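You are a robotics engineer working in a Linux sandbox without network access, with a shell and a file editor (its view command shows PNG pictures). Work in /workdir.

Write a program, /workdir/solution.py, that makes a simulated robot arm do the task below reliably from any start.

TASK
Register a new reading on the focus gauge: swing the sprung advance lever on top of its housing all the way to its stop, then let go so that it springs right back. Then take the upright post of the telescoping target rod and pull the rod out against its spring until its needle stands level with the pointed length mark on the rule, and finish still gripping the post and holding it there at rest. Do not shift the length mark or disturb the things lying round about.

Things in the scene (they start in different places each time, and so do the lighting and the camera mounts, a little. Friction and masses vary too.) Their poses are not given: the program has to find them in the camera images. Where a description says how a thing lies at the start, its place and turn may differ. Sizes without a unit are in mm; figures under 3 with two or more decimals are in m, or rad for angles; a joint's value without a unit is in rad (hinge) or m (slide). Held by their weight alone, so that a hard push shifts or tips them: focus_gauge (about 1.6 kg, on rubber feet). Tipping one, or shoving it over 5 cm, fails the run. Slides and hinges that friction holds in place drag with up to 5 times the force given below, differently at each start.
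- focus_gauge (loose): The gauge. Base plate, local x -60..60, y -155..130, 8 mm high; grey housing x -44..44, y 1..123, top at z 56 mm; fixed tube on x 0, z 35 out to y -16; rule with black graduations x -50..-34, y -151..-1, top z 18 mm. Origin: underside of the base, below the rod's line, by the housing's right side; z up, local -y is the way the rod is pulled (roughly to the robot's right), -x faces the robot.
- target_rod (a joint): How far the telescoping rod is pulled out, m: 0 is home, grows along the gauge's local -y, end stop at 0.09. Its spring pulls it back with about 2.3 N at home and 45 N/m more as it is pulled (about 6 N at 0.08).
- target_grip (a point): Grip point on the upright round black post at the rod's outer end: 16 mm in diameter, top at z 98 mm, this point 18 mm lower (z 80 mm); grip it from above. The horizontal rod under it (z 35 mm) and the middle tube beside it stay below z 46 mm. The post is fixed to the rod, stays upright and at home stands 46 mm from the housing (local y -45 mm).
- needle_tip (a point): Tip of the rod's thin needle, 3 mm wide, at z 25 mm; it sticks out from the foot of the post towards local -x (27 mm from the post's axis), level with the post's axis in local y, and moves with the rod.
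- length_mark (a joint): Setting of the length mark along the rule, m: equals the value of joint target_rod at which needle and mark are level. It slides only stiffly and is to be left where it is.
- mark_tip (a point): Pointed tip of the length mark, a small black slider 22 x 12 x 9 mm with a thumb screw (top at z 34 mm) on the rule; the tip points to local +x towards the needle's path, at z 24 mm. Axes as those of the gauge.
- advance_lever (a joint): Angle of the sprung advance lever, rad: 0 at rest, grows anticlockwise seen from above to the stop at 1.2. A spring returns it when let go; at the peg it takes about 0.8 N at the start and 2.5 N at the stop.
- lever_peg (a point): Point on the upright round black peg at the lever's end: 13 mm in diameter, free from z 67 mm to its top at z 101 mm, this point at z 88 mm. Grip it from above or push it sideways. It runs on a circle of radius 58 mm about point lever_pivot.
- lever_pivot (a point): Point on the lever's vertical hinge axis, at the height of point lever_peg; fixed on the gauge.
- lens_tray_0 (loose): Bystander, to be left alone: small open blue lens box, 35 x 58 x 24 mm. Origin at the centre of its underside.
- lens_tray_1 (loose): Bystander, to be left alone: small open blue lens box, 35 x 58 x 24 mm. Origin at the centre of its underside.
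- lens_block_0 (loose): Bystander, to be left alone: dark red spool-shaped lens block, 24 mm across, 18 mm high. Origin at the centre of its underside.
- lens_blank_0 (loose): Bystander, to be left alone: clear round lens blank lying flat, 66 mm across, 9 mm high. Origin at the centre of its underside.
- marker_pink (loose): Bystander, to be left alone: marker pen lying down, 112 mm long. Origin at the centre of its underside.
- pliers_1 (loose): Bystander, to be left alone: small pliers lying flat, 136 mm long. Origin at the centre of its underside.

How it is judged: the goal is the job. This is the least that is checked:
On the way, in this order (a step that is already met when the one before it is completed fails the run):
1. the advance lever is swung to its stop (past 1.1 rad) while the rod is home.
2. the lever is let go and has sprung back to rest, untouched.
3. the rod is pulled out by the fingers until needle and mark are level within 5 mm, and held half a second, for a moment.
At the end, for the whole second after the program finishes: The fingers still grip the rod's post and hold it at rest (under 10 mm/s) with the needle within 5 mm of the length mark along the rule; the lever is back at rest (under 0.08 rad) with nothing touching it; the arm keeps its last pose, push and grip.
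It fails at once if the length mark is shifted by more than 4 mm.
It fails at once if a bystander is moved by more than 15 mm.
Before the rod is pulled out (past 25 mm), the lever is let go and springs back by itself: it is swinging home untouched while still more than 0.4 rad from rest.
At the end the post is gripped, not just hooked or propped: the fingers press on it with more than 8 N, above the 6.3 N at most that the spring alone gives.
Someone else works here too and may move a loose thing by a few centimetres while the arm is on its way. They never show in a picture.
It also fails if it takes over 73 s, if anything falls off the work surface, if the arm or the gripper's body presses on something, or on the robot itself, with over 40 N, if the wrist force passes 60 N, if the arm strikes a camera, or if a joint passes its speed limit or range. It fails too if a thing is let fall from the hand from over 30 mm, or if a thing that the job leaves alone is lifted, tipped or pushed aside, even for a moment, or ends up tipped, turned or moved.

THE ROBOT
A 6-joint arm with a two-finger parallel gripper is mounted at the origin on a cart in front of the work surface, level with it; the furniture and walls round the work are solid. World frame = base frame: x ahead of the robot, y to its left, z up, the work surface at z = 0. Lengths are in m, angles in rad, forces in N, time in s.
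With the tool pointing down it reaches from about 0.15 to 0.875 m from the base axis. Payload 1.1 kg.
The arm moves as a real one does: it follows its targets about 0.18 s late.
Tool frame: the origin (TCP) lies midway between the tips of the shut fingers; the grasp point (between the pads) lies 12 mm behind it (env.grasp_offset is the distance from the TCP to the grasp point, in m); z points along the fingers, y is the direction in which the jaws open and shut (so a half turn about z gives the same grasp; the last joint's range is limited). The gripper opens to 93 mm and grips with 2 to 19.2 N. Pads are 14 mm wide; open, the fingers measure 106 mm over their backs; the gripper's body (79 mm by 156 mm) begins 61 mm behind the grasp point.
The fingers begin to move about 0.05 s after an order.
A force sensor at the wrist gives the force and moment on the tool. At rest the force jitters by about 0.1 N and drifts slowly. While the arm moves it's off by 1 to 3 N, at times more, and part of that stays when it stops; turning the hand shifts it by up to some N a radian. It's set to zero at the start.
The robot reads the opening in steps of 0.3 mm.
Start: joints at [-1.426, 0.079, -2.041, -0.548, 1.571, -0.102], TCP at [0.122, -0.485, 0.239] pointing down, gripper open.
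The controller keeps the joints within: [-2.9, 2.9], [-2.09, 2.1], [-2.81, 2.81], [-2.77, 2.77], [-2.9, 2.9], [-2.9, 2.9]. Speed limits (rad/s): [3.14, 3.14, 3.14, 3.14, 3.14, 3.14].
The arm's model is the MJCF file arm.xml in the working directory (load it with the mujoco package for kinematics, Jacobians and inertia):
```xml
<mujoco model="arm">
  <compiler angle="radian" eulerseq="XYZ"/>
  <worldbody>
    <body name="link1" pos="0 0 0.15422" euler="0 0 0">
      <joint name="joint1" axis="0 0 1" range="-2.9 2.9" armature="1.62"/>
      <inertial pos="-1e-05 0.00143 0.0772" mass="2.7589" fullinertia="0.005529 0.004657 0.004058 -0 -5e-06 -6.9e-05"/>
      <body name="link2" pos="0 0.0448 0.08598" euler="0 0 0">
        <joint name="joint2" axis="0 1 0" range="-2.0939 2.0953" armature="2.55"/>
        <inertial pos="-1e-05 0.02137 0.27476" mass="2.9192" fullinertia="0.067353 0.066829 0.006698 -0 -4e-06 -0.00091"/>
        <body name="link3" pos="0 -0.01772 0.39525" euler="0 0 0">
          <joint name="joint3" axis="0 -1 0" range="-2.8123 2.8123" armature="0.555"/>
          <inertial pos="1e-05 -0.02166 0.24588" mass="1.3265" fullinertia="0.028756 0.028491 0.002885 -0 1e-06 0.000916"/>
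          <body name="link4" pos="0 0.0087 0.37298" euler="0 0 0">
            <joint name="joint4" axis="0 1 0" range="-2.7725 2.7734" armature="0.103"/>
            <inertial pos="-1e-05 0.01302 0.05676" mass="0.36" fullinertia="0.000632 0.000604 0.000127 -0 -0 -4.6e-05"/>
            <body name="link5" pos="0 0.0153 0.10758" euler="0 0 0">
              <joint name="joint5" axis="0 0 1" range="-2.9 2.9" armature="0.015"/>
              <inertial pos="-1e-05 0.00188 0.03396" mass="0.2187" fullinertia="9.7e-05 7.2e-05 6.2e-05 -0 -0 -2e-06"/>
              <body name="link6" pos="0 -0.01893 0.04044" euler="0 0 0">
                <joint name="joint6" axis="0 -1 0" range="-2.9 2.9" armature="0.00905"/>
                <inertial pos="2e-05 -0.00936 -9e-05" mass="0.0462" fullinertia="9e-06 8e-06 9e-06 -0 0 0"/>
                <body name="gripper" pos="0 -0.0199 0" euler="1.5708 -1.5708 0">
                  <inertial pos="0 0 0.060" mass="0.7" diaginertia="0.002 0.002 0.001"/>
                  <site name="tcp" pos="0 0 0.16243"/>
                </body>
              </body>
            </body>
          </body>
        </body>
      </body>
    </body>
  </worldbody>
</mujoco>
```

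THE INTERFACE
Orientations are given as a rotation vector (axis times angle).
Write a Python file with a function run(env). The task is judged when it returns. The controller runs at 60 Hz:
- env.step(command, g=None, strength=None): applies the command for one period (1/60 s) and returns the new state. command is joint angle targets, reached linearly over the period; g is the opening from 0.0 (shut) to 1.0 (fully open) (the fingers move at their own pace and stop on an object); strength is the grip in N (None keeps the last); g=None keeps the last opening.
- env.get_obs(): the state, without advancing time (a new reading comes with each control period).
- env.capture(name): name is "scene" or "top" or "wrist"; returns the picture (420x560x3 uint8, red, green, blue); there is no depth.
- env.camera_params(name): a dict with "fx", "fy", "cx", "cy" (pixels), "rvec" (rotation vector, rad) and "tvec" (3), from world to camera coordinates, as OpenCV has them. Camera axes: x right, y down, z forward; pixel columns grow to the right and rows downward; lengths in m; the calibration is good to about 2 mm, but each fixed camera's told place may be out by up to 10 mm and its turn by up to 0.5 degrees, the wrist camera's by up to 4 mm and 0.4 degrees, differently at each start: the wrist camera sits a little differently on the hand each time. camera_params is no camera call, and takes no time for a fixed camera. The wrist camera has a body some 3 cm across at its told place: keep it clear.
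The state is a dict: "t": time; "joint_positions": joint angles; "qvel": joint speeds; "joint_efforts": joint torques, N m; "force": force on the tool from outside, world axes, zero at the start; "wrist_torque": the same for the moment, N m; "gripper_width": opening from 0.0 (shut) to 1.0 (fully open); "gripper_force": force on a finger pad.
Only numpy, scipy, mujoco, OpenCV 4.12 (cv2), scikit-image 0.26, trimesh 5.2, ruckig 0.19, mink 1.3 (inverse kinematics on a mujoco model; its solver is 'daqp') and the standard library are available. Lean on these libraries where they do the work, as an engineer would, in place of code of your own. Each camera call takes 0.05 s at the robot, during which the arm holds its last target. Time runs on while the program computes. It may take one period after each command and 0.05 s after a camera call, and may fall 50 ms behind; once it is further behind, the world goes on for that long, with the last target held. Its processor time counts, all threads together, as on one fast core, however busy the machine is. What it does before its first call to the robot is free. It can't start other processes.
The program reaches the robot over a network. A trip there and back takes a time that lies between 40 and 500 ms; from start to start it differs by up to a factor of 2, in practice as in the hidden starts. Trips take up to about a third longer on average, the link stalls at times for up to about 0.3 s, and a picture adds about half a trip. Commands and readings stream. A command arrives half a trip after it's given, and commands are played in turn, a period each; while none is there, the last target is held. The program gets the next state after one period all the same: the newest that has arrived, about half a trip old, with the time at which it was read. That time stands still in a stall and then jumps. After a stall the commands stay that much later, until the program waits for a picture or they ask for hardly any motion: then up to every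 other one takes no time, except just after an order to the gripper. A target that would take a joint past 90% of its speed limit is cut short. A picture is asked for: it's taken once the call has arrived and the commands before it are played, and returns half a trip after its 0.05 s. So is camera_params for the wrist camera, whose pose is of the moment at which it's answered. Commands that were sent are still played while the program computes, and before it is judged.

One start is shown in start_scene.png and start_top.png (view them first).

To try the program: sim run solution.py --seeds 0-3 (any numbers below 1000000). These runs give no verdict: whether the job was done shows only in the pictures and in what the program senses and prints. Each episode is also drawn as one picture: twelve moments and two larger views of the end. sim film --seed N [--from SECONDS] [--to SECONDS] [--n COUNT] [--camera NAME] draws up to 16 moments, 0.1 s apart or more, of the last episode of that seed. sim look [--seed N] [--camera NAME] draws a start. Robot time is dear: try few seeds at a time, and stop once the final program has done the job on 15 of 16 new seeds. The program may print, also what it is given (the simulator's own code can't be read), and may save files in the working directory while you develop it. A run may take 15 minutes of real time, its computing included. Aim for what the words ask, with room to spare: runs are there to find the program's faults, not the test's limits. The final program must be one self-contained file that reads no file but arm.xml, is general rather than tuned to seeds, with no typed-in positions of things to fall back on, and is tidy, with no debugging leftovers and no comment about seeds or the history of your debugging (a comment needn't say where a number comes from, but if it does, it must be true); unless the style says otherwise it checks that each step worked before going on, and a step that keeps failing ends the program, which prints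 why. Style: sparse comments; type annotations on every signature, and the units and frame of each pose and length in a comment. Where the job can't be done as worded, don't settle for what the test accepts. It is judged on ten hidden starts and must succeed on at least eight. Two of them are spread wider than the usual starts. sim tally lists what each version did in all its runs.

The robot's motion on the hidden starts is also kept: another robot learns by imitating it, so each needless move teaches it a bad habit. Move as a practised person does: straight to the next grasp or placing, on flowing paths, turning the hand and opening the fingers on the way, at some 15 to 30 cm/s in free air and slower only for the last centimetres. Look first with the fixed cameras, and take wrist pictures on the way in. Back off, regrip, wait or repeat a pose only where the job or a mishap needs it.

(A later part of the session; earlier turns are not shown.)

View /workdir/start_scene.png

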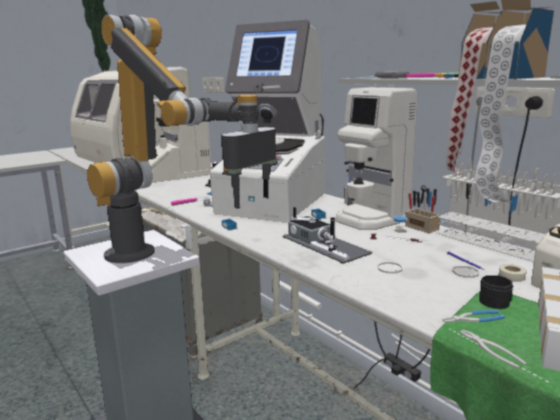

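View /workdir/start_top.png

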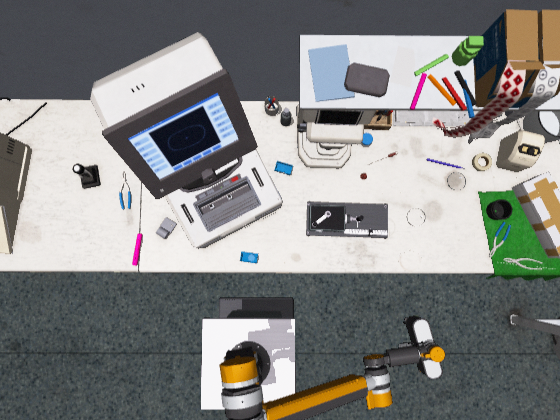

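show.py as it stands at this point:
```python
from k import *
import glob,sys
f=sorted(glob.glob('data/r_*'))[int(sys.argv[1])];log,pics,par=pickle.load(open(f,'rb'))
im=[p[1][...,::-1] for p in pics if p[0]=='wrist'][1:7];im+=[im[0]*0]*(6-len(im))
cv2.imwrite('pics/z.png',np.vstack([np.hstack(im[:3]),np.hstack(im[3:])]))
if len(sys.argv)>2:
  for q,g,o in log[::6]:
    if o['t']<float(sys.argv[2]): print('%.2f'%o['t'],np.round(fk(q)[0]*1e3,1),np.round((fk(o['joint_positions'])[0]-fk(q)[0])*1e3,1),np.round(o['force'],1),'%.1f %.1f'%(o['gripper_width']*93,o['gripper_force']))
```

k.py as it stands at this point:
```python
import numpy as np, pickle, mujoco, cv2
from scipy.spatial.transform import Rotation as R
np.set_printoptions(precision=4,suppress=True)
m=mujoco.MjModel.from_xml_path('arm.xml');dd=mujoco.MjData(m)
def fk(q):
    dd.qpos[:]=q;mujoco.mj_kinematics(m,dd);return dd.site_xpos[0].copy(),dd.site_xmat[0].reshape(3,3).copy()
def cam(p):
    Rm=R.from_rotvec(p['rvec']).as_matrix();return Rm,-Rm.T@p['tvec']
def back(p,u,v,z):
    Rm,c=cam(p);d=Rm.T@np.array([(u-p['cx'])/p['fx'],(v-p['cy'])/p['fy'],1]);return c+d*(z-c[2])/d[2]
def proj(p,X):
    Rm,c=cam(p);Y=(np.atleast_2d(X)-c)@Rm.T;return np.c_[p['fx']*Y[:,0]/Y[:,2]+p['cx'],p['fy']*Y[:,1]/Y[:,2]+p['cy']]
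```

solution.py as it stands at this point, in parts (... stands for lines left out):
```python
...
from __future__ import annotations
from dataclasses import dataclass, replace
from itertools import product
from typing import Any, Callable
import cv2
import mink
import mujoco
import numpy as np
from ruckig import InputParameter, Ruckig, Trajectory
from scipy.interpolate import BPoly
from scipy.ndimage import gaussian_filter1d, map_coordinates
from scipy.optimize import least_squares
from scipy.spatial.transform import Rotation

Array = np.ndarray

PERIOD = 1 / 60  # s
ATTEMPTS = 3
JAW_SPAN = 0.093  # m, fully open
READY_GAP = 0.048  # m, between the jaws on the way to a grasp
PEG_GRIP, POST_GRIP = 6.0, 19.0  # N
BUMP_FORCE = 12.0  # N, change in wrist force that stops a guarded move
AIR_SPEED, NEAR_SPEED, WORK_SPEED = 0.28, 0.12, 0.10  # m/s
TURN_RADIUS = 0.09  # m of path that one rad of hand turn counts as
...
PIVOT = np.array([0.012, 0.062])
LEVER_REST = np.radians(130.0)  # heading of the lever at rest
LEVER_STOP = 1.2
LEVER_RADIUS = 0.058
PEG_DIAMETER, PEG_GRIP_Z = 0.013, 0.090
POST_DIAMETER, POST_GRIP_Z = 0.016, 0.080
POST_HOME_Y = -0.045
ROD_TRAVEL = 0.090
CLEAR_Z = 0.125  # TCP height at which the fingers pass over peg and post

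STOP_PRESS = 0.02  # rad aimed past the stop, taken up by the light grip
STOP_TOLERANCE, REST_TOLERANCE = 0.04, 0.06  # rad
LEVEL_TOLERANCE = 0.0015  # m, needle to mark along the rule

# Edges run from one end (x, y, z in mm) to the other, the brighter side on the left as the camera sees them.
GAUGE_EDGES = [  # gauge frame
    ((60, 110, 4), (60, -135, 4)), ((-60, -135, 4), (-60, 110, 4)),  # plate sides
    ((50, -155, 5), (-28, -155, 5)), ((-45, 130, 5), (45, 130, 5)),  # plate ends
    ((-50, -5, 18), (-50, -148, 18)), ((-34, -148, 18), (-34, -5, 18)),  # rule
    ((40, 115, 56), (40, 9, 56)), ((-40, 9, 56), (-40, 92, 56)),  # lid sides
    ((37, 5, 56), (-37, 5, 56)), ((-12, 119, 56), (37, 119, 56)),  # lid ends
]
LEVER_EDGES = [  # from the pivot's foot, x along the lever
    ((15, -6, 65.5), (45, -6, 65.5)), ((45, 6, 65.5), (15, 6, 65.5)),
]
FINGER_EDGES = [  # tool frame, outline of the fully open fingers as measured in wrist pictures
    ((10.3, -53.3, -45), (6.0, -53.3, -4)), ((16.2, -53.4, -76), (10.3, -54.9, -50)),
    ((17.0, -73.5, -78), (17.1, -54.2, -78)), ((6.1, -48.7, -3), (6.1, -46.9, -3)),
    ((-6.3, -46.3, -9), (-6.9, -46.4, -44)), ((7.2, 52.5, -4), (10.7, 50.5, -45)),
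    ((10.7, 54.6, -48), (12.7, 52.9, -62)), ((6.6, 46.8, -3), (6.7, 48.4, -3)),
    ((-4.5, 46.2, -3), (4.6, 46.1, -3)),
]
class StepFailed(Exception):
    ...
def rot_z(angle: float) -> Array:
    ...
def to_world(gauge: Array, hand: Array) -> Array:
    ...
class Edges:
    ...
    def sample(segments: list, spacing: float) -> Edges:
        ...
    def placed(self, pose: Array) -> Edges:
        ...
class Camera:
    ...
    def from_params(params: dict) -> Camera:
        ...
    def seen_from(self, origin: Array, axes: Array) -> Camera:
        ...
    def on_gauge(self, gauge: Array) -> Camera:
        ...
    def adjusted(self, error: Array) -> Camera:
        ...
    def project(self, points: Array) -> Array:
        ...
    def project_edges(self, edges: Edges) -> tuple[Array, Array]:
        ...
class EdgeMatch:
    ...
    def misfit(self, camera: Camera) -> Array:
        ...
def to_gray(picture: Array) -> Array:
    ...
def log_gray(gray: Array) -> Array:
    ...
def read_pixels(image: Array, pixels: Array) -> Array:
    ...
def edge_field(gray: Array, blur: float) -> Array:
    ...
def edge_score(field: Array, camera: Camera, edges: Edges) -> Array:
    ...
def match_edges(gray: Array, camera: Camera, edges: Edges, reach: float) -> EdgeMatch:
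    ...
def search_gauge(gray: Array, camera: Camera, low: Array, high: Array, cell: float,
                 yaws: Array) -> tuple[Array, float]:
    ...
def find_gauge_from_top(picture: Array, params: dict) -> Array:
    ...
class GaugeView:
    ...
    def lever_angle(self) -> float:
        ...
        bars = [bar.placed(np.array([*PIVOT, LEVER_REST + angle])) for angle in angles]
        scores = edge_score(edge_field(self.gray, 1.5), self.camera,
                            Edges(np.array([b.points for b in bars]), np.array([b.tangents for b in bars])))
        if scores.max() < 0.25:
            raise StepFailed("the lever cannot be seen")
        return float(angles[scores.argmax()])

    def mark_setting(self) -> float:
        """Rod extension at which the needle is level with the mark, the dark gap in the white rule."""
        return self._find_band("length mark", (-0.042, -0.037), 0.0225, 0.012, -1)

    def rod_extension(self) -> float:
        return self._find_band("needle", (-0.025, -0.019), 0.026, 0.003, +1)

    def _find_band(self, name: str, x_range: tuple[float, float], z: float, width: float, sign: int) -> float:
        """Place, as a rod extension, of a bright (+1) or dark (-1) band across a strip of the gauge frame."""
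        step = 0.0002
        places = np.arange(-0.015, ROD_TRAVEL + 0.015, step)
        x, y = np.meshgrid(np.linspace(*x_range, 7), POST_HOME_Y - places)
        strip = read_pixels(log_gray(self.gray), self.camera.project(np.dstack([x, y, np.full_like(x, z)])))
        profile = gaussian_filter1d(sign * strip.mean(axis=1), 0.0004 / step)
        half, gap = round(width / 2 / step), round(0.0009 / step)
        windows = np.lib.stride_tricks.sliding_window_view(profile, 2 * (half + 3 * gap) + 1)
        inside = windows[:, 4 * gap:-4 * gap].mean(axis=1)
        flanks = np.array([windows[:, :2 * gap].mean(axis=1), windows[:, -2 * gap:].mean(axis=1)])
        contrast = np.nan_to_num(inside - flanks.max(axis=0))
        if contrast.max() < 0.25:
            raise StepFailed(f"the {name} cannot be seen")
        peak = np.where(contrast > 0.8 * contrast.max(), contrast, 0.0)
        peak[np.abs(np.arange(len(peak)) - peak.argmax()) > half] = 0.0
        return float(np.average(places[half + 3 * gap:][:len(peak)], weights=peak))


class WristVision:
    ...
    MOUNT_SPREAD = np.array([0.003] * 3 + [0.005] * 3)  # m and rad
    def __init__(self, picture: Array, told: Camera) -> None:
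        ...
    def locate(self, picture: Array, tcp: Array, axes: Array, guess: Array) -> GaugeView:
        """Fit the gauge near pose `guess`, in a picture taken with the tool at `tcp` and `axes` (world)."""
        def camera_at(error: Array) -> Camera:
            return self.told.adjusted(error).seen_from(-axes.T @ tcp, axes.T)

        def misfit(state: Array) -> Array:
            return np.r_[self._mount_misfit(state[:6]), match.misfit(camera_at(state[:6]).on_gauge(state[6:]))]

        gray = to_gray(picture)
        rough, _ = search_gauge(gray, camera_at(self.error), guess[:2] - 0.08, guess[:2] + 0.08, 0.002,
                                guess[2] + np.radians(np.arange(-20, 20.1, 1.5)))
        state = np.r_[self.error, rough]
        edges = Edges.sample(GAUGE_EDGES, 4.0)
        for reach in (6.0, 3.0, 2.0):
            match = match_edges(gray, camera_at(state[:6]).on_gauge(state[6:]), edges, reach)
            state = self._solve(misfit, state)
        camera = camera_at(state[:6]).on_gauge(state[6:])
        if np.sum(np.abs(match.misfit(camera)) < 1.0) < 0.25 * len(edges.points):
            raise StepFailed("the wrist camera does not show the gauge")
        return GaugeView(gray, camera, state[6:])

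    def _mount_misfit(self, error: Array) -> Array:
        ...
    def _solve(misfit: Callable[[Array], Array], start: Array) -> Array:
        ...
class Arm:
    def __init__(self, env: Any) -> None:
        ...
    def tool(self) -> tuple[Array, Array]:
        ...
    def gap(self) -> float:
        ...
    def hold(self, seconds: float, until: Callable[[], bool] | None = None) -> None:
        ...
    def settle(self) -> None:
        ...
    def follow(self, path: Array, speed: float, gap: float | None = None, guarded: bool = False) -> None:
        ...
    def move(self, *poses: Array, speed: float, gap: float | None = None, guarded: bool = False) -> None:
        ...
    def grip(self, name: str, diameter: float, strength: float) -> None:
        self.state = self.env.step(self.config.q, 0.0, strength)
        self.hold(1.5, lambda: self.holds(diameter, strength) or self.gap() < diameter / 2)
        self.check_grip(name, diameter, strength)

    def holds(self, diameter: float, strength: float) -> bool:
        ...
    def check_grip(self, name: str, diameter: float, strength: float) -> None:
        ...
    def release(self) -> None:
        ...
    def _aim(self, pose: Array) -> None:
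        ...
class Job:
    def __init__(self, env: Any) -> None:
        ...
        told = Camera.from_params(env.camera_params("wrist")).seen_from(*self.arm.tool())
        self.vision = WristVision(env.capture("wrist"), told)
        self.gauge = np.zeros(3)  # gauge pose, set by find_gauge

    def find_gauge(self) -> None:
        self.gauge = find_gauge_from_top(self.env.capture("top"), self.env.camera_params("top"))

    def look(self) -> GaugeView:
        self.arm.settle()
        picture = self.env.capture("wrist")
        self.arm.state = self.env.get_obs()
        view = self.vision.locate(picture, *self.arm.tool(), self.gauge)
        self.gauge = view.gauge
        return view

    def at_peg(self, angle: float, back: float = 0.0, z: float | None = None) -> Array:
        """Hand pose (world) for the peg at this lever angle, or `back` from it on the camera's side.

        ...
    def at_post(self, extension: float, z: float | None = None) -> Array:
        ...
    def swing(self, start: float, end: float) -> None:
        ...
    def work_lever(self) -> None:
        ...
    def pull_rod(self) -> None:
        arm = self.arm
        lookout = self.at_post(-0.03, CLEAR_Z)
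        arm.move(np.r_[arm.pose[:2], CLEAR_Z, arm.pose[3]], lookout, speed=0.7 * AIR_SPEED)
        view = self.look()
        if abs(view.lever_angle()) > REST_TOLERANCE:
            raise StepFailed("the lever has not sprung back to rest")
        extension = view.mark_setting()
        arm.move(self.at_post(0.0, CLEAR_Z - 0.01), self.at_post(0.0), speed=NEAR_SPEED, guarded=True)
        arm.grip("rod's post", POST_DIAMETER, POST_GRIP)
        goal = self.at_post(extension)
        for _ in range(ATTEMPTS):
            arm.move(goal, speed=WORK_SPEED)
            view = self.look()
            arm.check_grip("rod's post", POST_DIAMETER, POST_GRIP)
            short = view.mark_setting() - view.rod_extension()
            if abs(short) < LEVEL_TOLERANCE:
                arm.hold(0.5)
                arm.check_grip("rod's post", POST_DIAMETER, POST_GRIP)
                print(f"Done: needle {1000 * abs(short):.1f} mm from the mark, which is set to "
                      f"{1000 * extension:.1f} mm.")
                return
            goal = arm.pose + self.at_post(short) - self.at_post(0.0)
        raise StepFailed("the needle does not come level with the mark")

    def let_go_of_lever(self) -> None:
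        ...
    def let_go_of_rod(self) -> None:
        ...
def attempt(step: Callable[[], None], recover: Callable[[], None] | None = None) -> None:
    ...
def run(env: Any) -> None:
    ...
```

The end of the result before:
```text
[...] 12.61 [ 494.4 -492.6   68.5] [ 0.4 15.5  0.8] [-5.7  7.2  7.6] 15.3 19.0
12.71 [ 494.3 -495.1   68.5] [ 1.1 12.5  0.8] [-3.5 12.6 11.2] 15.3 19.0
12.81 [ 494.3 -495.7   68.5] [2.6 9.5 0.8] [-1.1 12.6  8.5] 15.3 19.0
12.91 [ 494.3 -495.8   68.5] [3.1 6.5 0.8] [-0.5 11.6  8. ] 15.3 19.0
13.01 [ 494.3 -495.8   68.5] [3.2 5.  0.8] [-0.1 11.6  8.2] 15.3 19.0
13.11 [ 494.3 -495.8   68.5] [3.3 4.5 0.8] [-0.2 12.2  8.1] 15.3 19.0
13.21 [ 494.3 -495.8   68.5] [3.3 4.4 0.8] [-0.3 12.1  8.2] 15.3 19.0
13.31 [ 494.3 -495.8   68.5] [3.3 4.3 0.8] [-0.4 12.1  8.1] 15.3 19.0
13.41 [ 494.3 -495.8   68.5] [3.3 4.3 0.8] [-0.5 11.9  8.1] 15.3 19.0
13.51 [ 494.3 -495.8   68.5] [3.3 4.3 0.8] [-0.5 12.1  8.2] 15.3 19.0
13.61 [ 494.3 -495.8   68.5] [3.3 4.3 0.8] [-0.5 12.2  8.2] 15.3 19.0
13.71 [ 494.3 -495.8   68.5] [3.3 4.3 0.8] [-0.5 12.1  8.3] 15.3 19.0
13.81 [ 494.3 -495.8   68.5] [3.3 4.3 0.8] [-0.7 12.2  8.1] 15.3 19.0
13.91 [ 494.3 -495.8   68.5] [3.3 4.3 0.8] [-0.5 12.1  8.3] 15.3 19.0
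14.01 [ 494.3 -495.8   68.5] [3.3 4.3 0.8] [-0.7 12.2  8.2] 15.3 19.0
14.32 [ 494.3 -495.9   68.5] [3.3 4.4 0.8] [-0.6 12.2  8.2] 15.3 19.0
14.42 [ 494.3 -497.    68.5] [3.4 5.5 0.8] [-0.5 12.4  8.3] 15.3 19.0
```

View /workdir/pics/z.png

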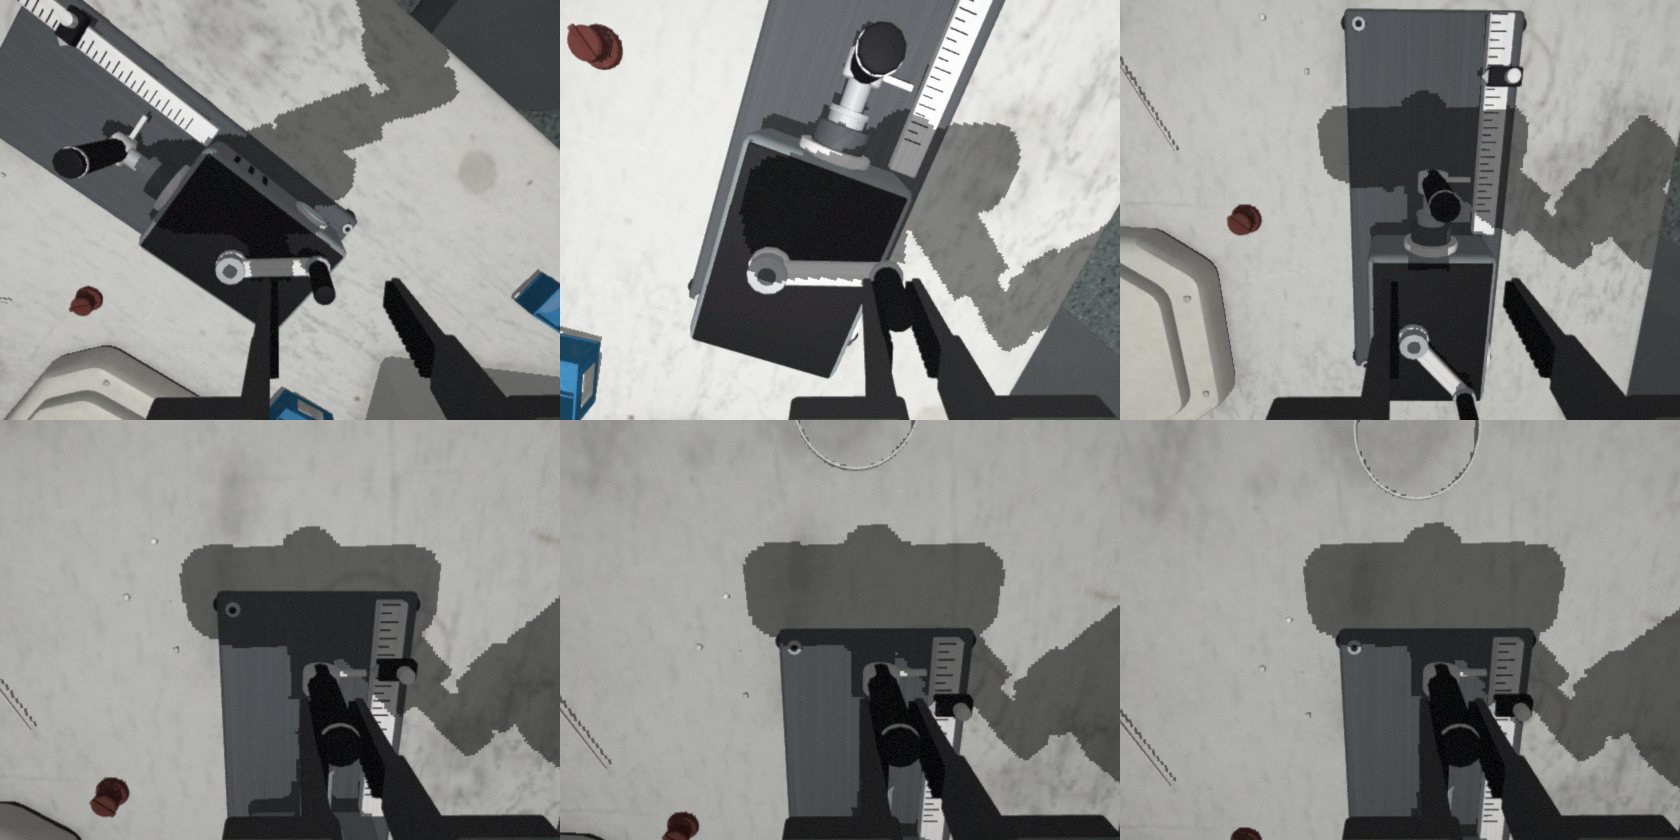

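```bash
cd /workdir; python - <<'E'
s=open('solution.py').read()
def rep(a,b):
    global s
    assert s.count(a)==1,a
    s=s.replace(a,b)
rep('''    def mark_setting(self) -> float:
        """Rod extension at which the needle is level with the mark, the dark gap in the white rule."""
        return self._find_band("length mark", (-0.042, -0.037), 0.0225, 0.012, -1)

    def rod_extension(self) -> float:
        return self._find_band("needle", (-0.025, -0.019), 0.026, 0.003, +1)

    def _find_band(self, name: str, x_range: tuple[float, float], z: float, width: float, sign: int) -> float:
        """Place, as a rod extension, of a bright (+1) or dark (-1) band across a strip of the gauge frame."""
        step = 0.0002
        places = np.arange(-0.015, ROD_TRAVEL + 0.015, step)
''','''    def mark_setting(self, within: Span) -> float:
        """Rod extension at which the needle is level with the mark, the dark gap in the white rule."""
        return self._find_band("length mark", within, (-0.042, -0.037), 0.0225, 0.012, -1)

    def rod_extension(self, within: Span) -> float:
        return self._find_band("needle", within, (-0.025, -0.019), 0.025, 0.003, +1)

    def _find_band(self, name: str, within: Span, x_range: Span, z: float, width: float, sign: int) -> float:
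        """Place, as a rod extension, of a bright (+1) or dark (-1) band across a strip of the gauge frame."""
        step = 0.0002
        half, gap = round(width / 2 / step), round(0.0008 / step)
        margin = (half + 3 * gap) * step
        places = np.arange(within[0] - margin, within[1] + margin, step)
''')
rep('''        half, gap = round(width / 2 / step), round(0.0009 / step)
''','')
rep("Array = np.ndarray\n","Array = np.ndarray\nSpan = tuple[float, float]\n")
rep("65.5), (45, -6, 65.5)), ((45, 6, 65.5), (15, 6, 65.5)","64.5), (45, -6, 64.5)), ((45, 6, 64.5), (15, 6, 64.5)")
rep("STOP_PRESS = 0.02  # rad aimed past the stop, taken up by the light grip","STOP_PRESS = 0.035  # rad aimed past the stop, taken up by the give of arm and grip")
rep("LEVEL_TOLERANCE = 0.0015","LEVEL_TOLERANCE = 0.002")
rep('''        def camera_at(error: Array) -> Camera:
            return self.told.adjusted(error).seen_from(-axes.T @ tcp, axes.T)

        def misfit(state: Array) -> Array:
            return np.r_[self._mount_misfit(state[:6]), match.misfit(camera_at(state[:6]).on_gauge(state[6:]))]
''','''        def camera_at(state: Array) -> Camera:
            return self._in_world(state[:6], tcp, axes).on_gauge(state[6:])

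        def misfit(state: Array) -> Array:
            return np.r_[self._mount_misfit(state[:6]), match.misfit(camera_at(state))]
''')
rep('''search_gauge(gray, camera_at(self.error), guess[:2] - 0.08, guess[:2] + 0.08, 0.002,
                                guess[2]''','''search_gauge(gray, self._in_world(self.error, tcp, axes), guess[:2] - 0.08, guess[:2] + 0.08,
                                0.002, guess[2]''')
rep("match_edges(gray, camera_at(state[:6]).on_gauge(state[6:]), edges, reach)","match_edges(gray, camera_at(state), edges, reach)")
rep('''        camera = camera_at(state[:6]).on_gauge(state[6:])
        if np.sum(np.abs(match.misfit(camera)) < 1.0)''','''        if np.sum(np.abs(match.misfit(camera_at(state))) < 1.0)''')
rep('''        return GaugeView(gray, camera, state[6:])
''','''        self.error = state[:6]
        return self.view(picture, tcp, axes, state[6:])

    def view(self, picture: Array, tcp: Array, axes: Array, gauge: Array) -> GaugeView:
        """As `locate`, for a gauge whose pose is known."""
        return GaugeView(to_gray(picture), self._in_world(self.error, tcp, axes).on_gauge(gauge), gauge)

    def _in_world(self, error: Array, tcp: Array, axes: Array) -> Camera:
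        return self.told.adjusted(error).seen_from(-axes.T @ tcp, axes.T)
''')
rep('''    def look(self) -> GaugeView:
        self.arm.settle()
        picture = self.env.capture("wrist")
        self.arm.state = self.env.get_obs()
        view = self.vision.locate(picture, *self.arm.tool(), self.gauge)
''','''    def wrist_picture(self) -> tuple[Array, Array, Array]:
        """A picture with the arm at rest, and the TCP and tool axes (world) at which it was taken."""
        self.arm.settle()
        picture = self.env.capture("wrist")
        self.arm.state = self.env.get_obs()
        return picture, *self.arm.tool()

    def look(self) -> GaugeView:
        view = self.vision.locate(*self.wrist_picture(), self.gauge)
''')
rep("extension = view.mark_setting()","extension = view.mark_setting((0.0, ROD_TRAVEL))")
rep('''        goal = self.at_post(extension)
        for _ in range(ATTEMPTS):
            arm.move(goal, speed=WORK_SPEED)
            view = self.look()
''','''        aim, near = extension, (extension - 0.008, extension + 0.008)
        for _ in range(ATTEMPTS):
            arm.move(self.at_post(aim), speed=WORK_SPEED)
            view = self.vision.view(*self.wrist_picture(), self.gauge)
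''')
rep("view.mark_setting() - view.rod_extension()","view.mark_setting(near) - view.rod_extension(near)")
rep("goal = arm.pose + self.at_post(short) - self.at_post(0.0)","aim = float(np.clip(aim + short, *near))")
rep('''        self.state = self.env.step(self.config.q, 0.0, strength)
''','''        self.hold(0.1)
        self.state = self.env.step(self.config.q, 0.0, strength)
''')
open('solution.py','w').write(s)
E
(cat solution.py; echo EXTRA=1; cat wrap.py) > dev.py; sim run dev.py --seeds 15,17,20
```

```text
seed 15: ran (16.68 s, 0.22 s of it while the program computed)
  peaks (forces smoothed over 0.04 s; joint_speed as a share of its limit): {'wrist_N': 14.86, 'joint_speed': 0.46}
  printed:
       find_gauge (array([ 435., -295.,    0.]), array([-1.8,  1.9,  1.4, -6.4, -6.9,  5.6]), 81) t=0.53
       look [ 436.8 -295.7  -21.5] t=3.14
       look [ 437.  -295.3  -17.1] t=7.18
       lever_angle 1.21 t=7.18
       look [ 437.1 -296.4  -22.4] t=9.18
       lever_angle 0.005 t=9.18
       mark_setting 0.0576 t=9.18
       mark_setting 0.0574 t=12.38
       rod_extension 0.0553 t=12.38
       mark_setting 0.0573 t=13.12
       rod_extension 0.0575 t=13.12
    Done: needle 0.2 mm from the mark, which is set to 57.6 mm.
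seed 17: ran (16.63 s, 0.24 s of it while the program computed)
  peaks (forces smoothed over 0.04 s; joint_speed as a share of its limit): {'wrist_N': 13.93, 'joint_speed': 0.43}
  printed:
       find_gauge (array([ 445. , -210. ,   69.8]), array([-2.9, -0.1,  1.7, -1.8, -0.8,  8.3]), 80) t=0.47
       look [ 453.3 -217.8   72.4] t=3.33
       look [ 453.2 -217.8   76.9] t=7.26
       lever_angle 1.22 t=7.26
       look [ 453.7 -218.5   73.2] t=9.20
       lever_angle 0.01 t=9.20
       mark_setting 0.0606 t=9.20
       mark_setting 0.061 t=12.38
       rod_extension 0.0586 t=12.38
       mark_setting 0.0609 t=13.11
       rod_extension 0.061 t=13.11
    Done: needle 0.1 mm from the mark, which is set to 60.6 mm.
seed 20: ran (23.4 s, 0.28 s of it while the program computed)
  peaks (forces smoothed over 0.04 s; joint_speed as a share of its limit): {'wrist_N': 14.59, 'joint_speed': 0.74}
  printed:
       find_gauge (array([ 475. , -365. ,  209.4]), array([ 4.7,  2. , -2.2, 17.4,  9.1,  2.7]), 73) t=0.53
       look [ 478.4 -352.6  254.8] t=2.98
       look [ 469.5 -319.4  264.3] t=6.97
    Trying work_lever again: the lever cannot be seen.
       look [ 479.  -349.9  264.2] t=10.10
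       look [ 477.5 -351.1  266.9] t=14.01
       lever_angle 1.23 t=14.01
       look [ 476.2 -354.1  265.9] t=15.97
       lever_angle 0.025 t=15.97
       mark_setting 0.0498 t=15.97
       mark_setting 0.0519 t=19.11
       rod_extension 0.0492 t=19.11
       mark_setting 0.0519 t=19.87
       rod_extension 0.0519 t=19.87
    Done: needle 0.0 mm from the mark, which is set to 49.8 mm.
seed 15 drawn, picture: /workdir/pics/film_6_15.png
seed 17 drawn, picture: /workdir/pics/film_6_17.png
seed 20 drawn, picture: /workdir/pics/film_6_20.png
3 run
```

```bash
cd /workdir; python show.py -1 8 | sed -n '38,80p'; python - <<'E'
from k import *
import glob, solution as S
ims=[]
for f in sorted(glob.glob('data/r_*'))[-3:]:
    log,pics,par=pickle.load(open(f,'rb'));n,im,o=pics[0]
    told=S.Camera.from_params(par['wrist']).seen_from(*fk(o['joint_positions']));V=S.WristVision(im,told)
    print(told.centre*1e3,V.error*1e3)
    c=told.adjusted(V.error);b=cv2.resize((255*(im[...,::-1]/255)**.6).astype('u1'),None,fx=3,fy=3,interpolation=cv2.INTER_CUBIC)
    for u in c.project(S.Edges.sample(S.FINGER_EDGES,2.5).points): cv2.circle(b,tuple(np.round(u*3+1).astype(int)),1,(0,0,255),-1)
    ims.append(b[750:])
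cv2.imwrite('pics/y.png',np.vstack(ims))
E
```

View /workdir/pics/z.png

View /workdir/pics/y.png

View /workdir/pics/film_6_17.png

```text
4.44 [ 427.1 -255.9   78.5] [-0.  -0.1  0.7] [ 0.7 -0.1  0.2] 48.1 0.0
4.54 [ 427.1 -255.9   78.5] [ 0.1 -0.2  0.4] [0.6 0.2 0.3] 36.1 0.0
4.64 [ 427.1 -255.9   78.5] [ 0.1 -0.4  0.4] [-8.   4.2  4.8] 12.9 5.0
4.74 [ 427.  -256.1   78.5] [ 0.  -0.1  0.3] [-3.8  1.7  7.9] 12.6 6.0
4.84 [ 426.4 -257.    78.5] [0.7 0.8 0.3] [-3.7  1.8  7.9] 12.6 6.0
4.94 [ 425.  -259.2   78.5] [2.1 3.  0.3] [-3.7  1.3  7.9] 12.6 6.0
5.03 [ 422.9 -262.9   78.5] [4.1 6.6 0.3] [-2.9  1.8  7.6] 12.6 6.0
5.14 [ 420.5 -268.    78.5] [ 5.8 10.7  0.2] [-3.1  3.9  8.6] 12.6 6.0
5.24 [ 418.5 -274.    78.5] [ 6.1 14.   0.2] [-5.   4.7  9.9] 12.6 6.0
5.34 [ 417.1 -280.3   78.5] [ 5.2 16.3  0.3] [-1.1  1.   6. ] 12.6 6.0
5.44 [ 416.5 -286.7   78.5] [ 3.6 17.5  0.3] [-2.5  1.9  6.1] 12.6 6.0
5.54 [ 416.5 -293.2   78.5] [ 1.7 18.   0.3] [-4.4  2.7  7.2] 12.6 6.0
5.64 [ 417.3 -299.6   78.5] [-0.3 18.   0.3] [-4.8  2.4  8.1] 12.6 6.0
5.73 [ 418.7 -305.8   78.5] [-2.3 18.3  0.3] [-6.2  2.4  8.1] 12.6 6.0
5.84 [ 420.8 -311.8   78.5] [-4.2 17.2  0.3] [-5.6  2.   7.3] 12.6 6.0
5.94 [ 423.2 -316.7   78.5] [-5.7 15.6  0.3] [-6.8  1.4  7.2] 12.6 6.0
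6.04 [ 425.2 -320.2   78.5] [-6.1 12.9  0.3] [-6.4  1.1  6.4] 12.6 6.0
6.14 [ 426.5 -322.2   78.5] [-5.3  9.4  0.3] [-5.7  0.9  7.5] 12.6 6.0
6.24 [ 427.  -323.    78.5] [-3.8  5.9  0.3] [-5.3  0.9  6.9] 12.6 6.0
6.34 [ 427.1 -323.1   78.5] [-2.2  3.1  0.3] [-5.6  0.6  6.2] 12.6 6.0
6.44 [ 427.1 -323.1   78.5] [-1.2  1.5  0.3] [-5.2  0.3  5.9] 12.6 6.0
6.54 [ 427.1 -323.1   78.5] [-1.   1.1  0.2] [-7.3  2.7  8.6] 12.6 6.0
6.64 [ 427.1 -323.1   78.5] [-0.9  1.1  0.2] [-7.7  3.   8.7] 12.6 6.0
6.98 [ 427.1 -323.1   78.5] [-0.9  1.   0.2] [-7.8  3.1  8.7] 12.6 6.0
7.08 [ 427.1 -323.1   78.5] [-0.9  1.   0.2] [-7.8  3.2  8.8] 12.6 6.0
7.18 [ 427.1 -323.1   78.5] [-0.3  1.3 -0.2] [0.  0.1 0.1] 24.7 0.0
7.28 [ 427.1 -323.1   78.5] [ 0.   1.  -0.5] [-0.4  0.1  0.2] 44.5 0.0
7.38 [ 427.1 -323.1   79.3] [ 0.1  0.8 -1.2] [-0.5 -0.2  0.1] 47.5 0.0
7.48 [ 427.1 -323.1   82.2] [ 0.1  0.5 -4. ] [-0.4 -0.   0.4] 47.8 0.0
7.58 [ 427.1 -323.1   88.1] [ -0.2   0.4 -10. ] [-0.3 -0.2 -0.3] 48.1 0.0
7.68 [ 427.1 -323.1   96.7] [ -0.5   0.6 -17.3] [-0.1 -0.2 -0.5] 48.1 0.0
7.78 [ 427.1 -323.1  106.7] [ -0.4   0.4 -22.5] [-0.4  0.6  0.1] 48.1 0.0
7.88 [ 427.1 -323.1  116.7] [ -0.2   0.2 -24.9] [ 0.   0.5 -0.2] 48.1 0.0
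7.98 [ 427.1 -323.1  125.3] [  0.   -0.  -24.1] [-0.   0.4  0.4] 48.1 0.0
[  79.3493  -22.9452 -142.5245] [-2.8606 -0.0957  1.688  -1.8867 -0.8792  8.4358]
[  79.3492  -22.9474 -142.5214] [-1.7779  1.938   1.3172 -6.6876 -6.9919  5.4684]
[  79.3499  -22.9473 -142.5211] [-0.9691 -0.4331  0.2846 -4.8683  0.1017 -0.4724]
```

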